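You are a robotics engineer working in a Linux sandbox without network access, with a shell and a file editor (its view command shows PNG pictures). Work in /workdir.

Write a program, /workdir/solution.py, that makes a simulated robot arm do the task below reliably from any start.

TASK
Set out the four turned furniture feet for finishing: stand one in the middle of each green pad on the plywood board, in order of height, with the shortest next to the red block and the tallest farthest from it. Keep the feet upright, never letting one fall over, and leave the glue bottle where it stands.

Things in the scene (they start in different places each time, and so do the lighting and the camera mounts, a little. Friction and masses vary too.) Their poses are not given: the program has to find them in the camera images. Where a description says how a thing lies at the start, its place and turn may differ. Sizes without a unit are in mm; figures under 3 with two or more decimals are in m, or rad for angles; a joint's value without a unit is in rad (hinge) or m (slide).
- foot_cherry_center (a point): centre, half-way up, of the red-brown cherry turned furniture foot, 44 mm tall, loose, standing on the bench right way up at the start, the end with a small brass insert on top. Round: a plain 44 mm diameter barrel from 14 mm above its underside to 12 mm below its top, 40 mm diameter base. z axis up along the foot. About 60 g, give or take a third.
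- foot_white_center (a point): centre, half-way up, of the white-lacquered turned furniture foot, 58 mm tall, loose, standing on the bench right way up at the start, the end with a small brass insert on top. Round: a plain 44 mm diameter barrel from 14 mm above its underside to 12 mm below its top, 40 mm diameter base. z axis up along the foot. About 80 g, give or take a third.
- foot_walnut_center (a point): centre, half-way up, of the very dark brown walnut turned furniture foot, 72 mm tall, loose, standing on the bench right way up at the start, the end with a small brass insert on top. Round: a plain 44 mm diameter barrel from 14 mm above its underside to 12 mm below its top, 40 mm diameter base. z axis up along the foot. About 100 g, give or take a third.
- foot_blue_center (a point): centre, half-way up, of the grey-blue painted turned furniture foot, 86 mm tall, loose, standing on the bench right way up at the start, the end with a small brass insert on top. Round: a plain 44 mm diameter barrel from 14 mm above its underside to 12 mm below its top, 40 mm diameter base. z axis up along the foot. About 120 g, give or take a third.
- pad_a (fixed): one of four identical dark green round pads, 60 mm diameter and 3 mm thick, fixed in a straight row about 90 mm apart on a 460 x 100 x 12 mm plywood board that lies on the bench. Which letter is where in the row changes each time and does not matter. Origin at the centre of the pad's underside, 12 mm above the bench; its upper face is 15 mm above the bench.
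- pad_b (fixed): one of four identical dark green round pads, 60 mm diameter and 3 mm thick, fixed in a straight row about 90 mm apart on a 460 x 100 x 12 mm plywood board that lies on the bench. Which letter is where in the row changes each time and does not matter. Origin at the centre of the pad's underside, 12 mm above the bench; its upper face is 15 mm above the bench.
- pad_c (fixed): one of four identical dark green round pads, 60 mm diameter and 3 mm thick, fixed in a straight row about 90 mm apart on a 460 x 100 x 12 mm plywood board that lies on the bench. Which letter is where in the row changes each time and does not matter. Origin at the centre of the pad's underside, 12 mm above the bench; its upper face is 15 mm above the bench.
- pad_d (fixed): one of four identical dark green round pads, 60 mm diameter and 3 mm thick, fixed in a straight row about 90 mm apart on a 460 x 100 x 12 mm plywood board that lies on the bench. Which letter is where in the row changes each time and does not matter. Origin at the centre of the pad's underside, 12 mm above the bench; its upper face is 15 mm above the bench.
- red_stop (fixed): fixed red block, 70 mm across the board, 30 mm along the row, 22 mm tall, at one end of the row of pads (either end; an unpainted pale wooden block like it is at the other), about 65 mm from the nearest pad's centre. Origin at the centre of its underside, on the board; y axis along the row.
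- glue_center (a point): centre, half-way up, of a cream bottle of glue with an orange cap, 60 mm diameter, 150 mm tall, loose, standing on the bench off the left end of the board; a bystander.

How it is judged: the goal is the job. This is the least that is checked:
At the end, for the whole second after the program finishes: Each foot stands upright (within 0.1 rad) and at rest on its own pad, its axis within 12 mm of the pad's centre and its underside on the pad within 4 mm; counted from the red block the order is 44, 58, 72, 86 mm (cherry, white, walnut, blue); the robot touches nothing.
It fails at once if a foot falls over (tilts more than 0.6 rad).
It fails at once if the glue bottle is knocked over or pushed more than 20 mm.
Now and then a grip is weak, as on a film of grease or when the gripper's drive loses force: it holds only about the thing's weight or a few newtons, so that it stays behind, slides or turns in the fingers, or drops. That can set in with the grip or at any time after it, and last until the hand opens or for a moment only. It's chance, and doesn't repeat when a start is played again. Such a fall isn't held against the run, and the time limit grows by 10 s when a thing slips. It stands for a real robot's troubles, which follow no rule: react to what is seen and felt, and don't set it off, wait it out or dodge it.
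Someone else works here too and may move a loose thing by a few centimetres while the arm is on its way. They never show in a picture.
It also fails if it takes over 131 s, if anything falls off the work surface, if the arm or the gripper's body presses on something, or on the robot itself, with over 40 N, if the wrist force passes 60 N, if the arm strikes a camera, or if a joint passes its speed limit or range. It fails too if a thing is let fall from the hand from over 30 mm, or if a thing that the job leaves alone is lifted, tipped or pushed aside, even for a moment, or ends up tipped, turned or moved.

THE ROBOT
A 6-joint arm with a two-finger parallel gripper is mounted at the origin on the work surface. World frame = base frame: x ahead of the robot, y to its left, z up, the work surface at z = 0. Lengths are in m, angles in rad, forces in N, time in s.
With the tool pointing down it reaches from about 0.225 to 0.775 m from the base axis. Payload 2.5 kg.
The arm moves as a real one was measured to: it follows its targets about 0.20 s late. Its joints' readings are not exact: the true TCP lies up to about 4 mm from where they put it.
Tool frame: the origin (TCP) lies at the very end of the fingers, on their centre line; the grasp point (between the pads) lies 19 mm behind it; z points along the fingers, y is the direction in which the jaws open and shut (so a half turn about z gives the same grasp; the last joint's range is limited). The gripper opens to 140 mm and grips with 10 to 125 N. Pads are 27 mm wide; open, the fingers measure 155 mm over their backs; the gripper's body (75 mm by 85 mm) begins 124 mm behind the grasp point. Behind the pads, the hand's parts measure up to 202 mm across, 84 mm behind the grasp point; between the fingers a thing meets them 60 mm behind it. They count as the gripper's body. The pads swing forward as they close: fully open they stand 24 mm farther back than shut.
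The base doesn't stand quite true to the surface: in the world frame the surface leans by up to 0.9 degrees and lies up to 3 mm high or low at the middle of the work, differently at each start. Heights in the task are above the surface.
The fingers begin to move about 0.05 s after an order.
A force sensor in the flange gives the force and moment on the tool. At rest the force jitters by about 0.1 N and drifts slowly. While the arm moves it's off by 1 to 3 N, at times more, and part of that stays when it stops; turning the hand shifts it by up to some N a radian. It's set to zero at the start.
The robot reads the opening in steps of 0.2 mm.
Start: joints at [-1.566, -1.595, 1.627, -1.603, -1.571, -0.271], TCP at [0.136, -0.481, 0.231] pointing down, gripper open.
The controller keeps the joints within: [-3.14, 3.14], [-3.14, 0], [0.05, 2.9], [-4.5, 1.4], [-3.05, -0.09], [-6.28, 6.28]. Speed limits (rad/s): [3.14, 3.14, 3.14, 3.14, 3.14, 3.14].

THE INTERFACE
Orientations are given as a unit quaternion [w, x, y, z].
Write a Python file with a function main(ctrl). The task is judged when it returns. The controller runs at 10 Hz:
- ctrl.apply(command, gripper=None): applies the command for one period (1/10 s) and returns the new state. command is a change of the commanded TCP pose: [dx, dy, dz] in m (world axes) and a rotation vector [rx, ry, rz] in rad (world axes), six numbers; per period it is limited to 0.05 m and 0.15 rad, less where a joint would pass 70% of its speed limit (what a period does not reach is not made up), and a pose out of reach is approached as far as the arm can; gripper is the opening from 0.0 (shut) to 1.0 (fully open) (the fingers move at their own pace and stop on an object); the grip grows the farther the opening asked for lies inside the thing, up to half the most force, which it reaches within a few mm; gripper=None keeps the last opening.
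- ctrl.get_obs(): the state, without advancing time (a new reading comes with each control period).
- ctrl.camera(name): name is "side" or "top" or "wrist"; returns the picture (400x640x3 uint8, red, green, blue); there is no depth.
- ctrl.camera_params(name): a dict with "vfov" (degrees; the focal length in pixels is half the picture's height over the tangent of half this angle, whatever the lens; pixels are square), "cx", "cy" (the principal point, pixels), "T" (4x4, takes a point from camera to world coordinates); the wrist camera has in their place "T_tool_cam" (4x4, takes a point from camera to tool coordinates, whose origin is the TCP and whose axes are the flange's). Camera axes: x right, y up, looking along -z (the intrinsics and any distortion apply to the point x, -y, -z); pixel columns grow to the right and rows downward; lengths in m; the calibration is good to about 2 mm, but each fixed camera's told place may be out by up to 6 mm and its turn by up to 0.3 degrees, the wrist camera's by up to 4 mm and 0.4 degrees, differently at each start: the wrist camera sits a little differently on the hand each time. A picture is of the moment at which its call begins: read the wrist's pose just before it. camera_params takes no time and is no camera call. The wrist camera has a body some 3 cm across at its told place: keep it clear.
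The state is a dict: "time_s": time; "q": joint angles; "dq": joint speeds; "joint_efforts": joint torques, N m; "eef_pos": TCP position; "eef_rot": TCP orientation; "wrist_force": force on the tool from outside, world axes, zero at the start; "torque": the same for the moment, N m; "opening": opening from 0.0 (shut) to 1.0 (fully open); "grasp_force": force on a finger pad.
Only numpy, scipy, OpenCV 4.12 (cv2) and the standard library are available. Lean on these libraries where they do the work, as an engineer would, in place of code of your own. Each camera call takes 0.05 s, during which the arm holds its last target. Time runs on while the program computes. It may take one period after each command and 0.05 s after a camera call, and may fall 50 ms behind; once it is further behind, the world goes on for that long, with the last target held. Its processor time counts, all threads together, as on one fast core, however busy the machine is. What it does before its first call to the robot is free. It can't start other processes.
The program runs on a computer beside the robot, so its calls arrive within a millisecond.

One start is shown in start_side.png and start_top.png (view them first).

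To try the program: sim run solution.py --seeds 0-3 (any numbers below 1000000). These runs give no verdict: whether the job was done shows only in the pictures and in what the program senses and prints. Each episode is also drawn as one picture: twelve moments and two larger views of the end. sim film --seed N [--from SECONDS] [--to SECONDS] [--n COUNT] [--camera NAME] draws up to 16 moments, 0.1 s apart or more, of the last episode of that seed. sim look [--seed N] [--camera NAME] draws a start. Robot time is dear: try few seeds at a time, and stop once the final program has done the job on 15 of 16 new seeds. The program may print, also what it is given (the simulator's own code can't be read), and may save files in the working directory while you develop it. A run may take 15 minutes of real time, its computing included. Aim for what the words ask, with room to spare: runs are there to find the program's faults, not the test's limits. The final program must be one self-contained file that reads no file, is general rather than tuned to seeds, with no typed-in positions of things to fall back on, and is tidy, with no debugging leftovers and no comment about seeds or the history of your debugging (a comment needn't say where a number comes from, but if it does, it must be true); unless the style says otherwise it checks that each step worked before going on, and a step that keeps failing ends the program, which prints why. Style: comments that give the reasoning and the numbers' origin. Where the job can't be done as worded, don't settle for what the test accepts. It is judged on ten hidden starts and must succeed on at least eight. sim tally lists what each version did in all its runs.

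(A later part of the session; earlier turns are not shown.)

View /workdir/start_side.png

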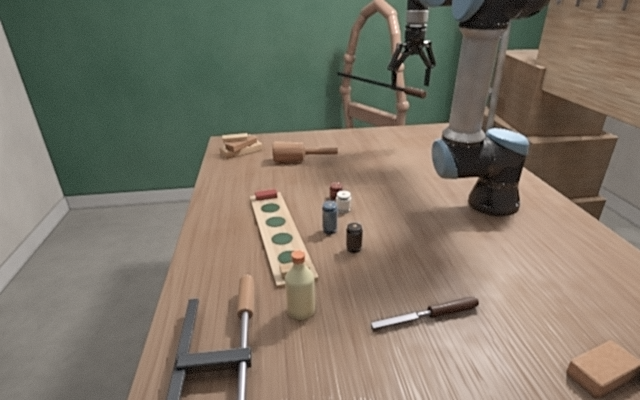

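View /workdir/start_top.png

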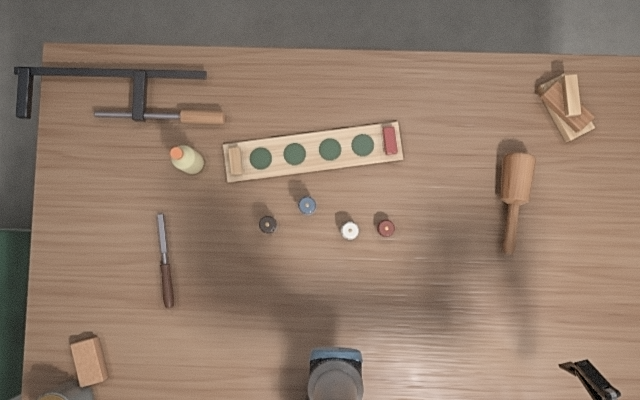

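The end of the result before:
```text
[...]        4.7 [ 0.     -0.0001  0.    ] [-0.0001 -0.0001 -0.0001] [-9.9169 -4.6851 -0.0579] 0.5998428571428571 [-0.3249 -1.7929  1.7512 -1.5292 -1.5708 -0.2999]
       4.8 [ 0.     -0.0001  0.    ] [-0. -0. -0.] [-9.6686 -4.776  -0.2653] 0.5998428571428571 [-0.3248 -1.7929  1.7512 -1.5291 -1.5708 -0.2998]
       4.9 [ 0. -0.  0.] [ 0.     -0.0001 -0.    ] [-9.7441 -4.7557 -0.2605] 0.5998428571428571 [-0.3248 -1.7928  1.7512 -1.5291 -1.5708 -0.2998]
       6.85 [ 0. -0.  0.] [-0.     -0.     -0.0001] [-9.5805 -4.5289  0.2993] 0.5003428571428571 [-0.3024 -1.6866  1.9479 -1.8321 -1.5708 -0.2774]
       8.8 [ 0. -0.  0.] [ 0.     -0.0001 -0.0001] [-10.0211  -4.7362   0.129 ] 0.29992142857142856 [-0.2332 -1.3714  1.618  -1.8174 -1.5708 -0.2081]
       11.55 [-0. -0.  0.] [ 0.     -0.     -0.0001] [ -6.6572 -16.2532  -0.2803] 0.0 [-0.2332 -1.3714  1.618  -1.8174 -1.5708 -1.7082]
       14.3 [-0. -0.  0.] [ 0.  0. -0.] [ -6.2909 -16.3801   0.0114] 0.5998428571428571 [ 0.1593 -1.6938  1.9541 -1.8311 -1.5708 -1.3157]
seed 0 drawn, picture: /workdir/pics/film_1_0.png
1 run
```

```bash
cd /workdir; python3 -c "
import cv2,numpy as np,pickle
P,L=pickle.load(open('d/probe.pkl','rb'))
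cv2.imwrite('m.png',np.vstack([np.hstack([l[2][n][...,::-1] for n in ('wrist','top','side')]) for l in L[1:]]))
"
```

View /workdir/m.png

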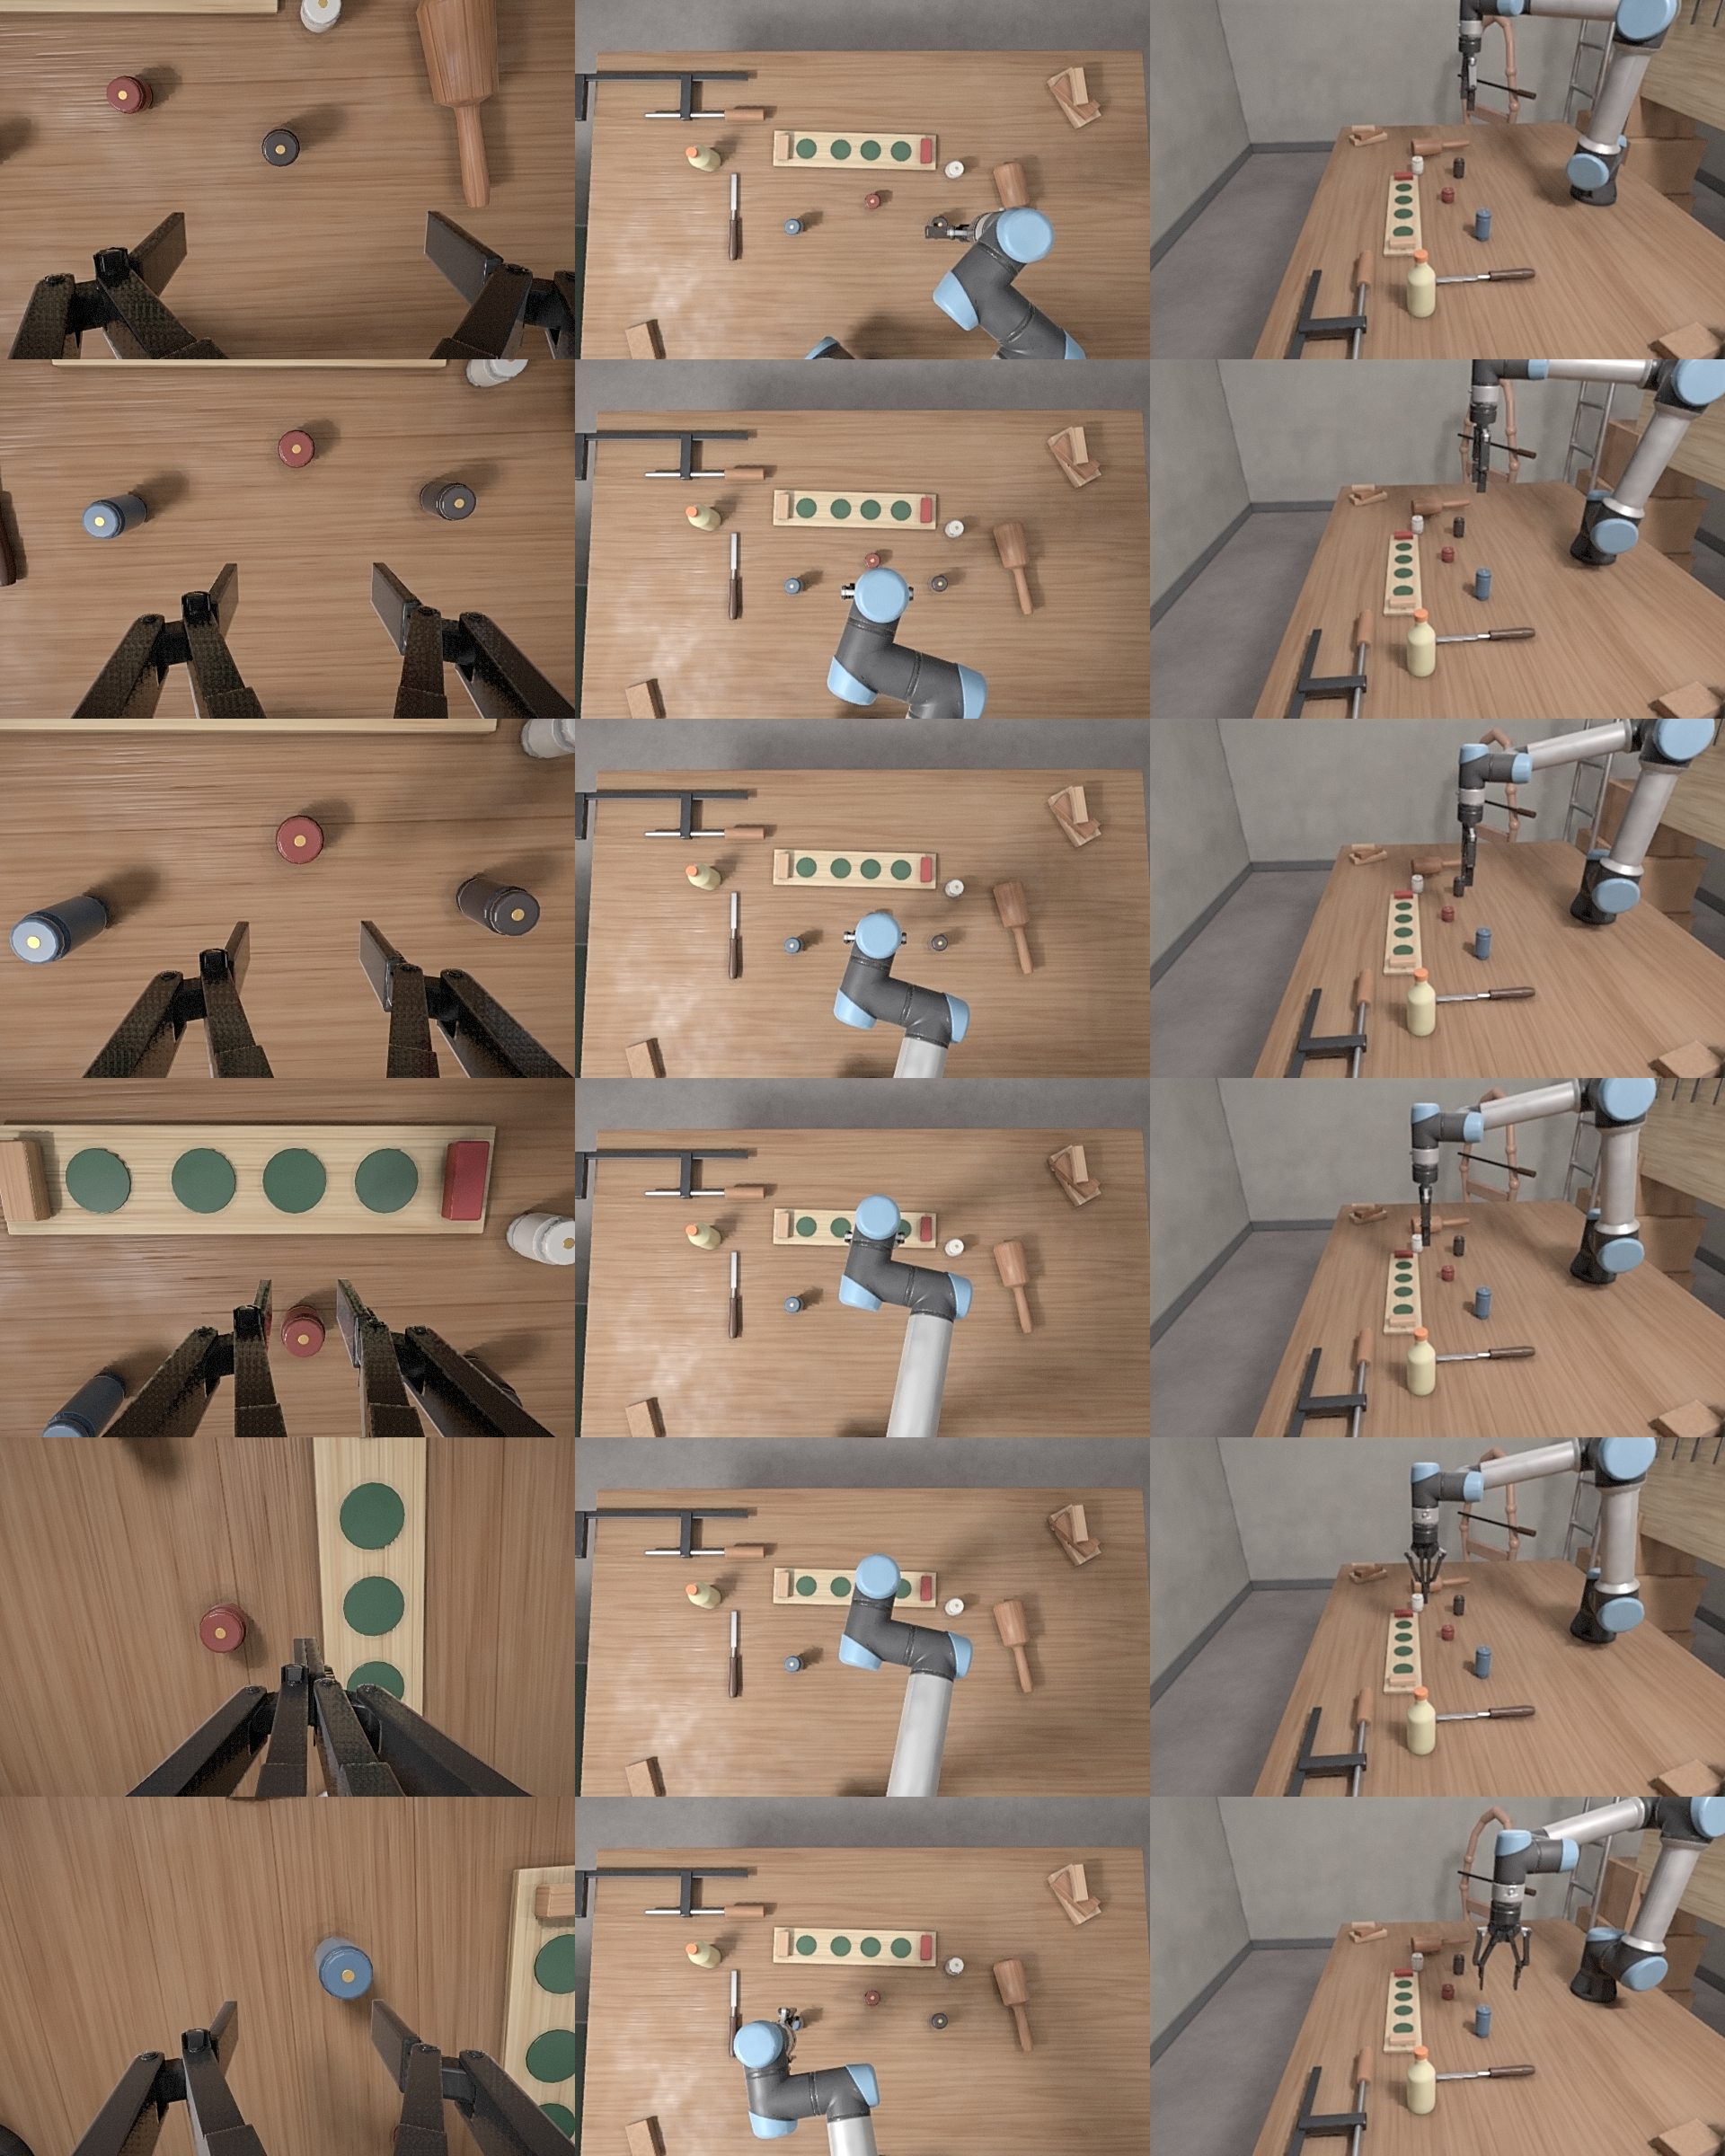

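```bash
cd /workdir; mkdir -p looks; for i in $(seq 1 12); do cp pics/look_$i.png looks/top_$((i-1)).png; done
for s in $(seq 12 47); do f=$(sim look --seed $s --camera top | awk '{print $2}'); cp $f looks/top_$s.png; done
python3 -c "
import cv2,numpy as np,pickle
im=[cv2.imread(f'looks/top_{i}.png')[100:310,100:560] for i in range(12,48)]
cv2.imwrite('m.png',np.vstack([np.hstack(im[i*4:i*4+4]) for i in range(9)]))
P,L=pickle.load(open('d/probe.pkl','rb'))
rows=[]
for a in [cv2.imread('looks/top_0.png')[130:280,120:450],cv2.imread('looks/top_6.png')[130:280,120:450],L[2][2]['wrist'][0:250,60:610,::-1]]:
    a=cv2.resize(a,(990,450),interpolation=cv2.INTER_CUBIC); f=a.astype(float)
    g=np.clip((f[...,1]-f[...,0])*2+80,0,255).astype(np.uint8)
    rows.append(np.hstack([a,np.dstack([g]*3)]))
cv2.imwrite('m2.png',np.vstack(rows))
"
```

View /workdir/m.png

View /workdir/m2.png

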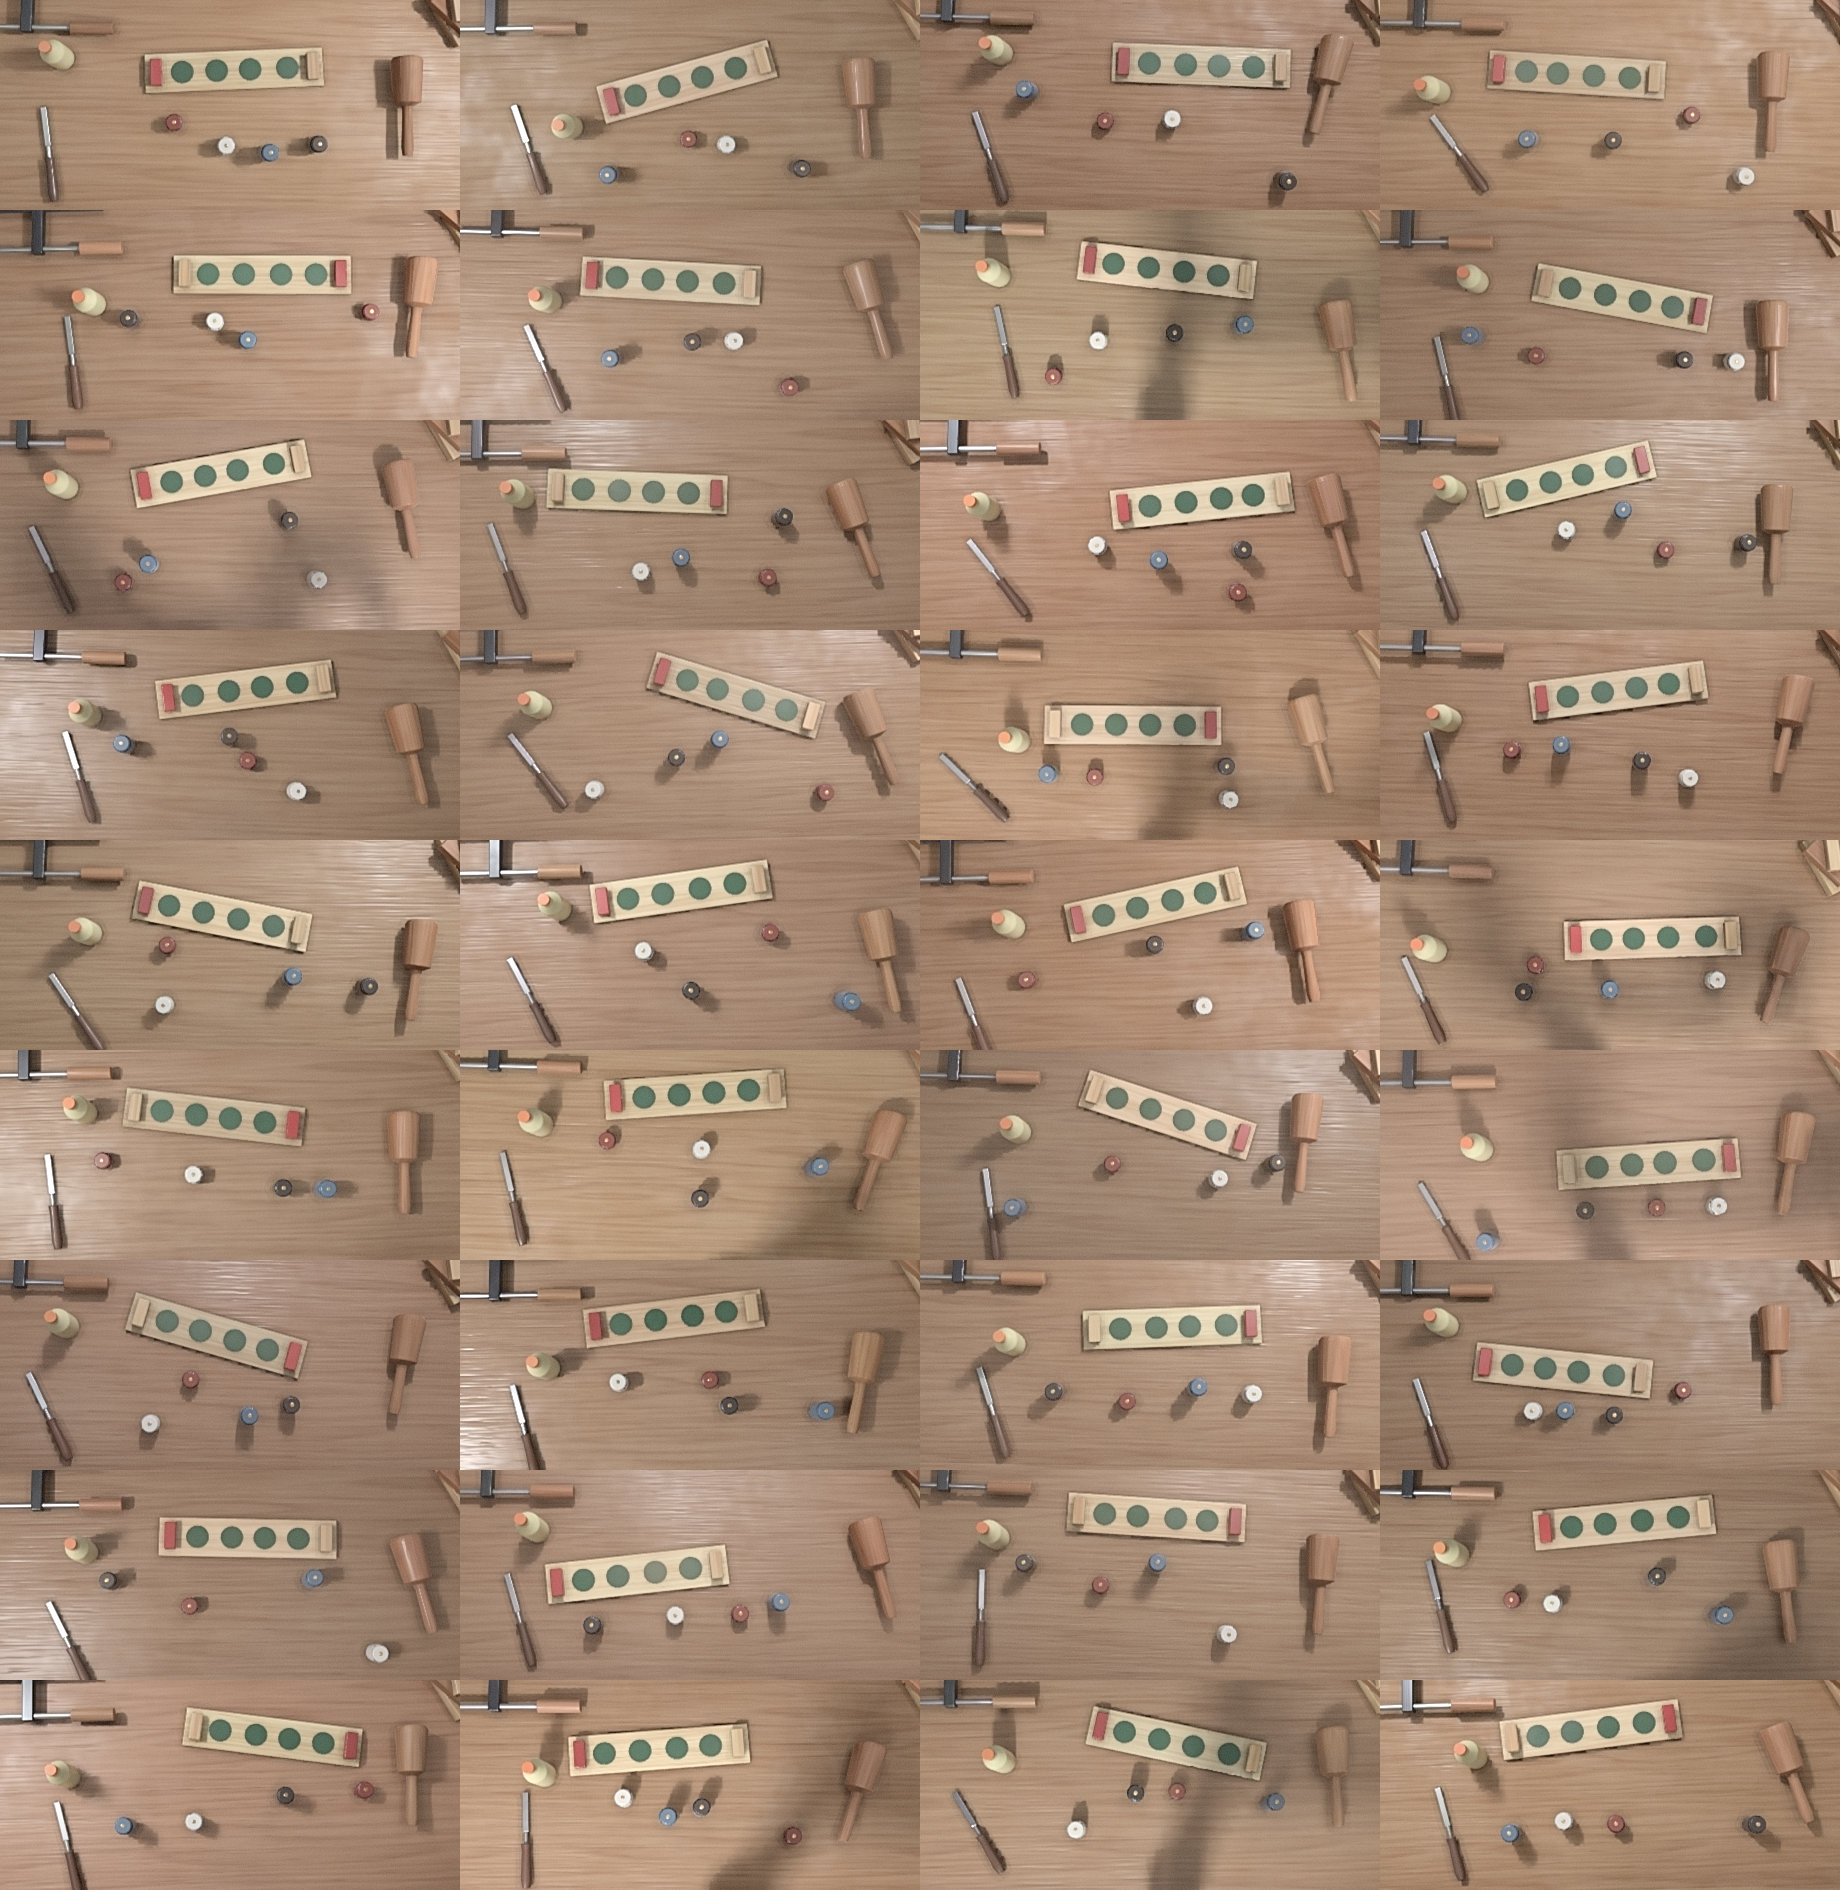

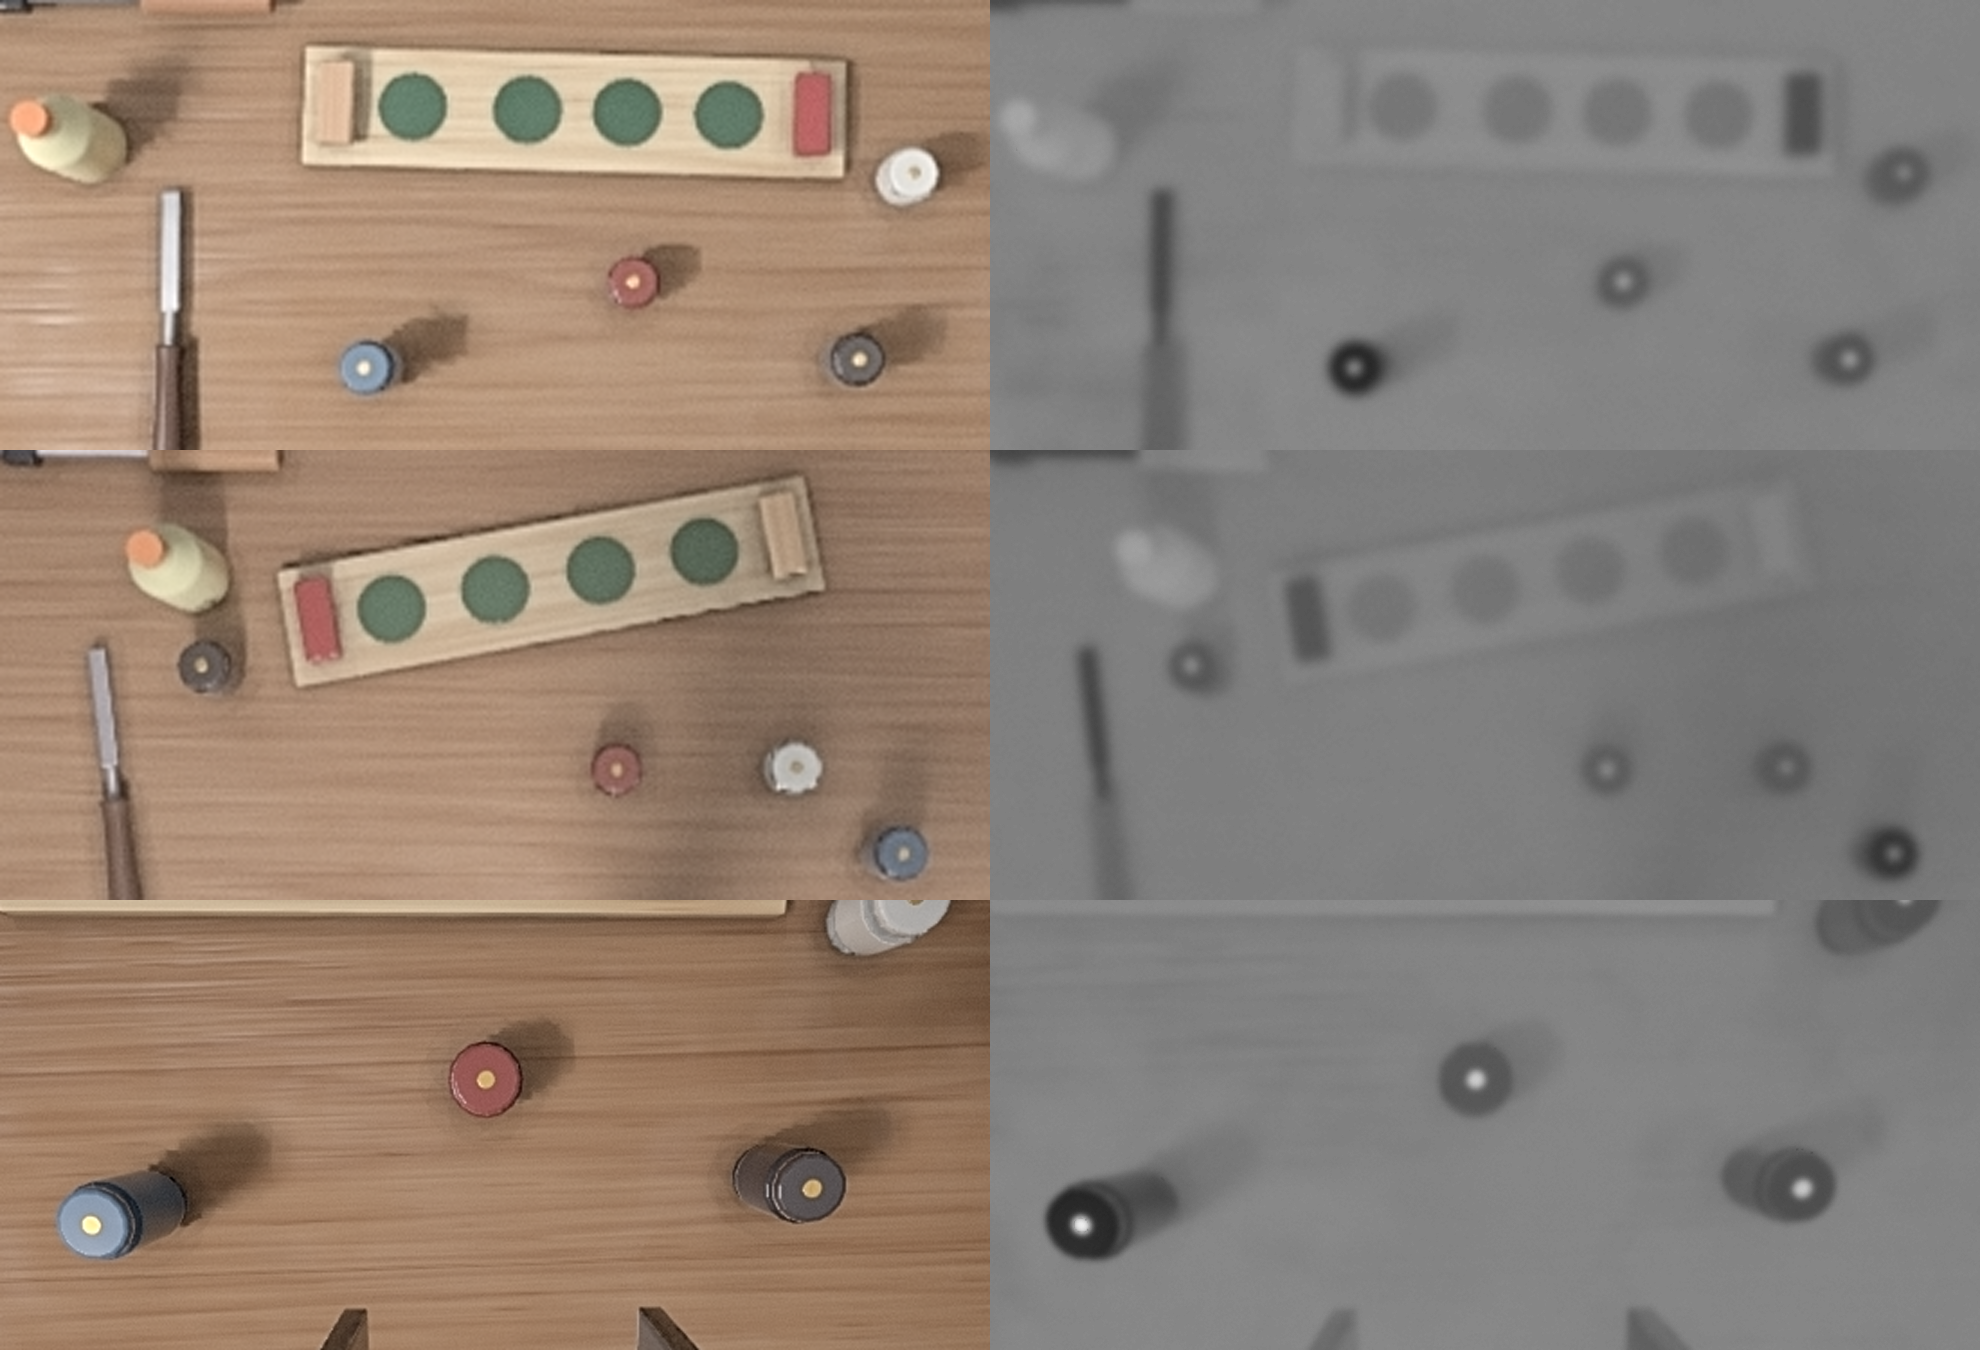

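```bash
cd /workdir; cat > vis.py <<'E'
import cv2, numpy as np
from scipy import ndimage
HEIGHT = {"cherry": 0.044, "white": 0.058, "walnut": 0.072, "blue": 0.086}
class View:
    def __init__(self, image, params, pose):
        self.image, self.pose = image, pose
        f = image.shape[0] / 2 / np.tan(np.radians(params["vfov"]) / 2)
        self.K = np.array([[f, 0, params["cx"]], [0, f, params["cy"]], [0, 0, 1]]) @ np.diag([1, -1, -1])
    def homography(self, z):
        P = self.K @ np.linalg.inv(self.pose)[:3]
        return np.column_stack([P[:, 0], P[:, 1], P[:, 2] * z + P[:, 3]])
    def patch(self, centre, half, z, res):
        n = int(round(half / res))
        corner = np.asarray(centre) - n * res
        A = np.array([[0, res, corner[0]], [res, 0, corner[1]], [0, 0, 1]])
        rgb = cv2.warpPerspective(self.image, self.homography(z) @ A, (2*n+1, 2*n+1), flags=cv2.INTER_LINEAR | cv2.WARP_INVERSE_MAP, borderMode=cv2.BORDER_REPLICATE)
        return rgb.astype(np.float32), corner
def ring(radius,n=12):
    a=np.arange(n)*2*np.pi/n
    return radius*np.column_stack([np.cos(a),np.sin(a)])
def inserts(view,centre,half,z,res):
    rgb,corner=view.patch(centre,half,z,res)
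    rgb=cv2.GaussianBlur(rgb,(0,0),0.0015/res)
    y=rgb[...,1]-rgb[...,2]
    off=np.round(ring(0.0125/res)).astype(int); m=off.max()
    k=np.zeros((2*m+1,2*m+1),np.uint8); k[off[:,0]+m,off[:,1]+m]=1
    sc=y-cv2.dilate(y,k)
    sc[:m]=sc[-m:]=0; sc[:,:m]=sc[:,-m:]=0
    pk=np.argwhere((sc==cv2.dilate(sc,np.ones((2*m+1,2*m+1),np.uint8)))&(sc>3))
    out=[]
    for p in pk:
        out.append((sc[tuple(p)],corner+p*res,np.median(rgb[tuple((p+off).T)],0),rgb[tuple(p)]))
    return sorted(out,key=lambda t:-t[0])
E
cat > t1.py <<'E'
from vis import *; import pickle
np.set_printoptions(precision=3,suppress=True,linewidth=200)
P,L=pickle.load(open('d/probe.pkl','rb'))
ims=[]
for s in range(48):
    im=cv2.imread(f'looks/top_{s}.png')[...,::-1].copy()
    v=View(im,P['top'],P['top']['T'])
    o=inserts(v,(0.5,0),0.45,0.065,0.002)
    print(s,' | '.join(f'{a[0]:.0f} {a[2].astype(int)} g{a[3][1]:.0f}' for a in o[:6]))
    rgb,c=v.patch((0.5,0),0.5,0.15,0.002)
    f=cv2.GaussianBlur(rgb,(0,0),2.5); r,g,b=f.transpose(2,0,1)
    sc=np.minimum(r-g,2*(g-b)); i=np.unravel_index(sc.argmax(),sc.shape); m=sc.max(); col=f[i]
    cv2.circle(sc,i[::-1],15,0,-1); print('     cap',m,col,c+np.array(i)*.002,sc.max())
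E
python3 t1.py
```

```text
0 30 [140 157 173] g238 | 22 [109 102  98] g214 | 19 [164 107  98] g199 | 12 [230 227 221] g175
     cap 73.41441 [249.45  176.036 135.059] [0.632 0.46 ] 44.07544
1 25 [137 156 173] g200 | 18 [119 113 108] g203 | 13 [144  99  91] g163 | 9 [249 247 239] g191
     cap 76.14488 [240.955 164.81  125.887] [0.65  0.422] 42.362015
2 27 [121 136 153] g217 | 18 [80 73 70] g173 | 16 [136  86  79] g175 | 9 [213 211 207] g142
     cap 62.537918 [231.143 168.605 136.311] [0.612 0.344] 38.946243
3 25 [125 142 159] g195 | 19 [87 79 75] g178 | 13 [146  94  87] g154 | 12 [236 234 227] g198
     cap 62.53427 [238.771 175.344 144.077] [0.636 0.356] 39.2162
4 21 [127 144 162] g169 | 19 [83 76 73] g177 | 15 [115  76  70] g151 | 11 [211 209 202] g157
     cap 68.48746 [229.384 160.896 126.609] [0.562 0.366] 43.711273
5 25 [118 135 152] g192 | 19 [75 68 64] g172 | 15 [152 103  95] g211 | 11 [210 209 204] g158
     cap 61.67125 [220.869 155.058 124.223] [0.662 0.38 ] 37.812378
6 18 [108 115 126] g162 | 15 [99 89 83] g161 | 14 [143 100  92] g160 | 10 [187 185 180] g146
     cap 65.35748 [223.199 157.842 119.98 ] [0.646 0.372] 37.47267
7 22 [126 142 161] g190 | 22 [86 78 74] g197 | 15 [151  99  93] g187 | 14 [229 225 221] g213
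     cap 67.33145 [231.981 164.65  129.353] [0.66  0.342] 40.314453
8 25 [119 138 155] g185 | 19 [86 79 75] g178 | 16 [140  95  88] g176 | 11 [233 232 225] g165
     cap 66.303345 [220.492 154.188 116.379] [0.614 0.384] 40.000275
9 22 [122 138 154] g172 | 19 [87 80 75] g185 | 15 [148  96  89] g161 | 12 [238 235 226] g204
     cap 72.92772 [234.556 161.518 125.054] [0.666 0.386] 42.112747
10 26 [127 137 151] g209 | 18 [103  95  90] g192 | 17 [149 104  96] g193 | 12 [225 222 216] g170
     cap 64.674774 [219.771 154.386 122.049] [0.604 0.376] 41.606667
11 24 [137 156 173] g198 | 20 [97 89 84] g188 | 15 [129  89  81] g167 | 7 [197 195 187] g131
     cap 71.989105 [232.674 155.615 119.62 ] [0.668 0.39 ] 42.106125
12 23 [119 135 151] g185 | 20 [112 105 100] g230 | 16 [139  89  83] g179 | 11 [222 219 214] g173
     cap 58.102005 [207.477 149.375 119.94 ] [0.682 0.426] 39.97429
13 26 [131 142 155] g225 | 18 [105  97  92] g185 | 15 [147 102  94] g191 | 11 [217 216 211] g159
     cap 56.196014 [232.597 176.401 147.355] [0.504 0.302] 37.045326
14 23 [117 131 145] g187 | 21 [80 72 68] g189 | 17 [139  92  86] g176 | 12 [224 222 217] g185
     cap 56.943512 [206.879 149.935 121.394] [0.692 0.374] 35.074364
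15 21 [127 135 144] g185 | 18 [110  98  91] g206 | 18 [165 123 113] g227 | 12 [225 220 212] g192
     cap 60.001205 [203.274 142.209 112.208] [0.598 0.43 ] 39.343704
16 30 [134 152 169] g223 | 21 [91 82 77] g196 | 13 [177 125 115] g233 | 13 [239 238 232] g193
     cap 68.91049 [223.019 151.814 117.359] [0.588 0.344] 48.741867
17 27 [141 152 167] g232 | 19 [107  96  90] g202 | 16 [150 103  96] g192 | 11 [226 223 219] g162
     cap 58.663208 [232.403 173.74  144.209] [0.586 0.358] 37.36644
18 20 [102 117 130] g166 | 19 [169 114 106] g217 | 17 [66 61 57] g155 | 11 [240 239 232] g185
     cap 71.634186 [233.463 161.829 124.99 ] [0.662 0.388] 39.253128
19 22 [103  94  90] g240 | 18 [104 113 126] g147 | 17 [231 227 222] g238 | 13 [131  88  80] g146
     cap 54.975006 [185.582 130.051 102.563] [0.644 0.332] 37.765244
20 24 [123 141 160] g178 | 17 [101  91  85] g190 | 15 [130  84  79] g156 | 8 [185 179 174] g148
     cap 67.78113 [225.302 157.521 120.017] [0.658 0.416] 42.29503
21 23 [113 124 137] g184 | 16 [82 74 69] g169 | 14 [135  89  83] g154 | 12 [216 212 206] g184
     cap 61.56984 [219.005 156.81  126.025] [0.634 0.424] 40.056618
22 28 [122 138 156] g202 | 21 [88 78 75] g194 | 18 [141  88  82] g173 | 14 [237 232 227] g200
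     cap 70.14751 [245.242 175.094 136.071] [0.604 0.414] 44.52253
23 25 [129 144 160] g216 | 19 [100  93  88] g208 | 15 [157 110 103] g185 | 11 [230 229 223] g176
     cap 60.722183 [213.091 150.744 120.383] [0.646 0.388] 35.949234
24 25 [144 156 170] g234 | 14 [99 87 80] g164 | 13 [145  95  89] g146 | 9 [217 213 209] g133
     cap 53.57805 [234.186 180.608 153.693] [0.606 0.356] 41.577133
25 24 [135 146 160] g220 | 20 [107  96  90] g210 | 16 [156 108  99] g203 | 11 [222 219 214] g169
     cap 58.34195 [216.478 157.759 128.588] [0.634 0.376] 37.42601
26 23 [140 155 173] g193 | 17 [101  91  87] g198 | 16 [173 120 111] g195 | 10 [205 201 196] g159 | 4 [234 177 139] g172
     cap 70.41063 [243.985 173.575 133.238] [0.544 0.334] 41.209305
27 24 [118 134 150] g186 | 20 [88 80 75] g191 | 16 [146  98  91] g181 | 9 [219 214 209] g154
     cap 58.768906 [210.509 149.386 120.002] [0.602 0.402] 42.16121
28 23 [118 135 151] g178 | 17 [93 86 82] g177 | 16 [148 100  93] g165 | 9 [215 214 208] g143
     cap 60.54117 [213.038 151.234 120.963] [0.592 0.354] 41.509445
29 23 [111 127 143] g166 | 21 [90 83 78] g194 | 16 [148  96  89] g161 | 12 [231 230 224] g180
     cap 58.01581 [235.002 176.744 147.736] [0.65  0.332] 39.715736
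30 27 [157 168 182] g245 | 19 [109  99  94] g194 | 18 [157 110 102] g195 | 13 [236 231 225] g187
     cap 62.438873 [220.709 156.968 125.749] [0.608 0.346] 50.05568
31 22 [123 140 157] g191 | 17 [72 65 61] g156 | 15 [137  88  82] g160 | 10 [209 205 199] g151
     cap 68.71753 [235.93  163.504 129.145] [0.546 0.436] 41.86032
32 21 [110 128 144] g161 | 18 [186 146 140] g224 | 18 [88 81 77] g175 | 12 [230 228 221] g174
     cap 67.98111 [242.533 174.552 137.105] [0.668 0.372] 42.683723
33 23 [120 135 150] g184 | 22 [103  95  91] g206 | 17 [156 100  92] g198 | 12 [229 227 221] g167
     cap 72.11096 [232.501 158.877 122.822] [0.636 0.382] 45.416534
34 19 [125 134 146] g177 | 18 [127 116 111] g233 | 14 [152 106  98] g182 | 10 [229 224 219] g175
     cap 62.023346 [212.999 150.855 119.843] [0.62  0.328] 43.871002
35 24 [145 157 175] g190 | 15 [93 82 76] g160 | 15 [145 103  93] g170 | 10 [220 216 210] g148 | 3 [160 132 113] g198
     cap 68.72583 [237.82  168.606 134.243] [0.57  0.326] 42.817673
36 22 [105 116 132] g166 | 16 [87 76 72] g176 | 15 [139  95  89] g169 | 11 [206 202 199] g149
     cap 60.377 [205.522 145.145 112.461] [0.66  0.414] 36.313873
37 20 [104 119 134] g159 | 16 [81 74 71] g155 | 13 [139  89  82] g142 | 8 [223 220 214] g139
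     cap 63.07469 [228.957 165.882 131.838] [0.556 0.362] 39.115906
38 23 [129 143 158] g190 | 18 [102  92  87] g190 | 15 [150 101  93] g171 | 11 [234 231 225] g176 | 3 [172 149 127] g208
     cap 61.871613 [223.191 161.32  125.382] [0.614 0.348] 44.689133
39 24 [114 128 144] g198 | 19 [90 82 78] g203 | 19 [158 113 106] g232 | 10 [216 212 207] g166
     cap 56.989227 [203.156 141.909 113.414] [0.66  0.408] 42.77765
40 21 [117 127 140] g188 | 18 [118 108 102] g214 | 15 [152 105  97] g187 | 11 [208 204 197] g170
     cap 59.655823 [220.161 159.201 129.374] [0.614 0.366] 41.403526
41 22 [127 139 153] g185 | 18 [104  94  90] g193 | 16 [156 107  99] g177 | 10 [229 224 217] g166 | 4 [154 126 105] g204
     cap 64.78935 [219.894 151.257 118.862] [0.678 0.39 ] 44.987938
42 20 [129 138 151] g172 | 16 [109  98  92] g191 | 13 [149 101  93] g161 | 9 [217 211 205] g145
     cap 57.58539 [207.412 148.32  119.527] [0.66 0.38] 39.509583
43 22 [116 129 140] g184 | 19 [91 85 81] g197 | 19 [158 110 103] g204 | 11 [231 230 223] g186 | 3 [224 167 131] g164
     cap 65.71149 [230.461 164.749 124.979] [0.612 0.392] 40.288086
44 22 [126 141 158] g185 | 15 [79 72 69] g146 | 11 [128  80  73] g124 | 10 [223 221 216] g159
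     cap 56.467316 [233.136 175.4   147.167] [0.584 0.406] 39.0634
45 27 [134 152 170] g208 | 20 [109 100  95] g221 | 14 [118  79  73] g162 | 10 [246 242 235] g170
     cap 72.11496 [239.21  162.922 126.864] [0.584 0.372] 44.726074
46 22 [91 84 79] g207 | 17 [104 110 117] g155 | 13 [143 101  92] g167 | 11 [237 237 230] g177
     cap 70.2038 [220.3   150.097 114.965] [0.618 0.372] 37.75328
47 26 [122 135 150] g213 | 17 [85 77 72] g177 | 17 [149  99  92] g179 | 13 [228 224 218] g181
     cap 59.97534 [231.081 170.844 140.856] [0.636 0.34 ] 43.597046
```

```bash
cd /workdir; cat > t2.py <<'E'
from vis import *; import pickle
np.set_printoptions(precision=4,suppress=True,linewidth=200)
P,L=pickle.load(open('d/probe.pkl','rb'))
def pads(v,centre,half,z,res):
    rgb,c=v.patch(centre,half,z,res)
    rgb=cv2.GaussianBlur(rgb,(0,0),1)
    g=(rgb[...,1]-rgb[...,0])/(rgb[...,1]+rgb[...,0]+20)
    out=[]
    for k in cv2.findContours((g>0.02).astype(np.uint8),cv2.RETR_EXTERNAL,cv2.CHAIN_APPROX_NONE)[0]:
        (u,w),r=cv2.minEnclosingCircle(k); a=cv2.contourArea(k)
        if 0.022<r*res<0.036 and a>0.8*np.pi*r*r: out.append((r*res,a/np.pi/r/r,g[int(w),int(u)]))
    return np.array(out)
ims=[]
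for s in range(48):
    im=cv2.imread(f'looks/top_{s}.png')[...,::-1].copy()
    v=View(im,P['top'],P['top']['T'])
    o=pads(v,(0.5,0),0.45,0.015,0.002); print(s,len(o),o.min(0))
    rgb,c=v.patch((0.5,0),0.5,0.02,0.0025)
    l=np.log(cv2.GaussianBlur(rgb,(0,0),1.2).sum(2)+30)
    e=np.hypot(cv2.Sobel(l,-1,1,0),cv2.Sobel(l,-1,0,1))/8
    x=rgb.astype(np.uint8)[...,::-1].copy(); x[e>0.04]=(255,0,0)
    ims.append(x[110:290][::-1,::-1])
cv2.imwrite('m.png',np.vstack([np.hstack(ims[i*4:i*4+4]) for i in range(3,12)]))
E
python3 t2.py
```

View /workdir/m.png

```text
0 4 [0.0272 0.9291 0.1048]
1 4 [0.0271 0.9291 0.1035]
2 4 [0.0268 0.9233 0.1075]
3 4 [0.0268 0.9222 0.09  ]
4 4 [0.0257 0.9283 0.0744]
5 4 [0.0268 0.9217 0.1144]
6 4 [0.0254 0.9207 0.0634]
7 4 [0.0252 0.921  0.0657]
8 4 [0.0273 0.9323 0.0961]
9 4 [0.0265 0.919  0.1025]
10 4 [0.0251 0.9268 0.0719]
11 4 [0.0265 0.9245 0.0924]
12 4 [0.0268 0.925  0.0912]
13 4 [0.0251 0.9272 0.0727]
14 4 [0.0264 0.9161 0.0647]
15 4 [0.023  0.914  0.0446]
16 4 [0.0268 0.9255 0.0897]
17 4 [0.0262 0.927  0.0703]
18 4 [0.0264 0.9276 0.0926]
19 4 [0.0256 0.9298 0.0701]
20 4 [0.0267 0.925  0.099 ]
21 4 [0.0242 0.9271 0.0383]
22 4 [0.0269 0.9308 0.0904]
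23 4 [0.0261 0.9255 0.0618]
24 4 [0.0263 0.9255 0.0914]
25 4 [0.024  0.9145 0.0465]
26 4 [0.025  0.9181 0.0694]
27 4 [0.026  0.9304 0.0815]
28 4 [0.0263 0.9198 0.0918]
29 4 [0.0272 0.9294 0.0953]
30 4 [0.0255 0.9273 0.0661]
31 4 [0.0257 0.9274 0.1038]
32 4 [0.0271 0.9254 0.0941]
33 4 [0.0275 0.9263 0.1047]
34 3 [0.0221 0.9196 0.0389]
35 4 [0.0246 0.9131 0.0531]
36 4 [0.0256 0.9182 0.0563]
37 4 [0.0266 0.9311 0.1098]
38 4 [0.026  0.9223 0.0581]
39 4 [0.0256 0.9265 0.0774]
40 4 [0.0252 0.9146 0.0734]
41 3 [0.0235 0.914  0.0375]
42 4 [0.0236 0.9037 0.0441]
43 4 [0.0277 0.927  0.1157]
44 4 [0.0271 0.9157 0.1112]
45 4 [0.0268 0.928  0.0959]
46 4 [0.0277 0.9285 0.104 ]
47 4 [0.0263 0.9125 0.0735]
```

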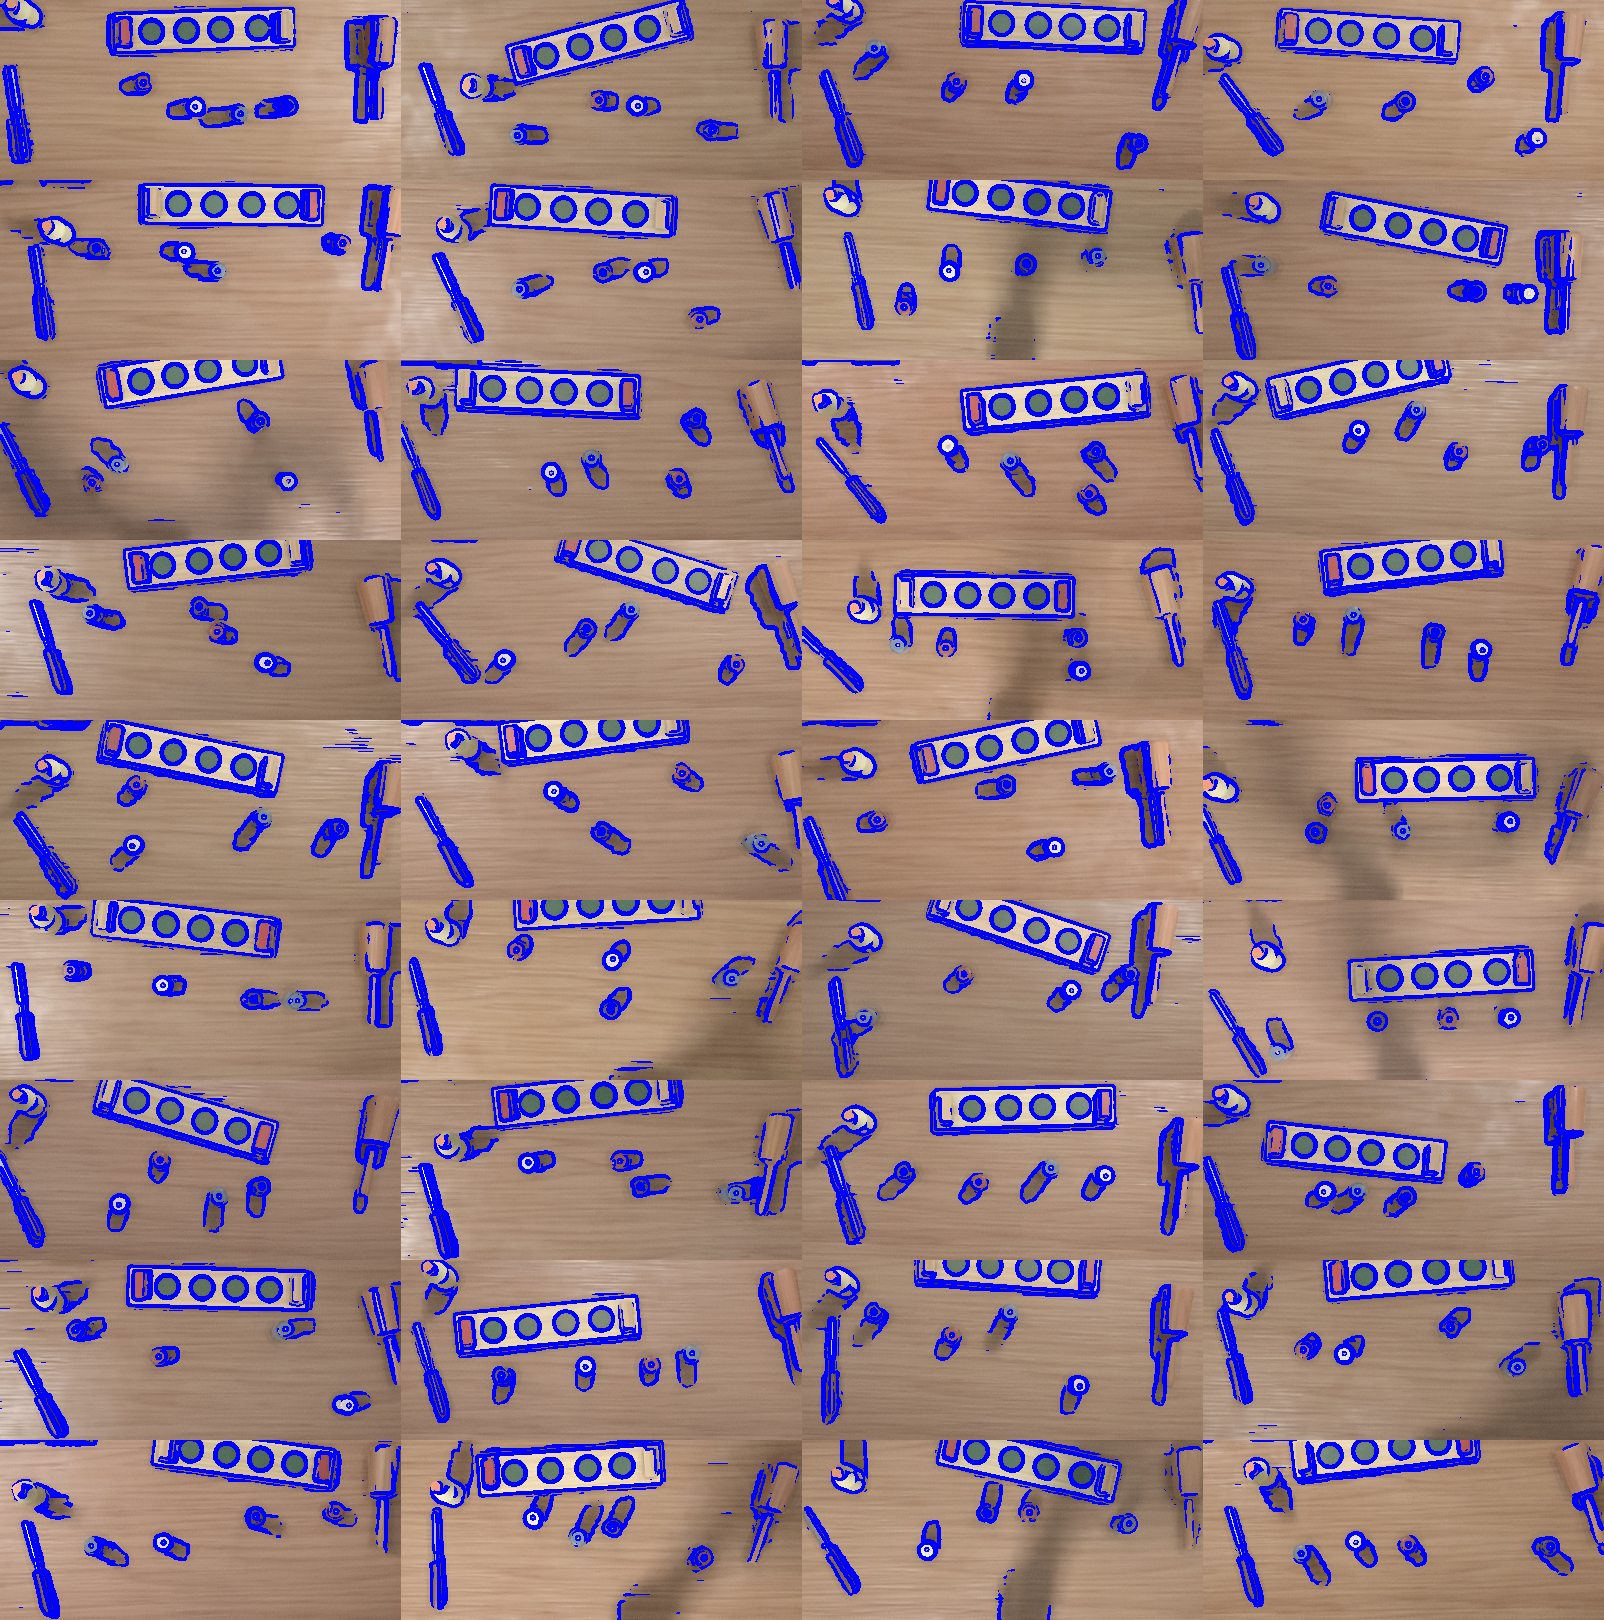

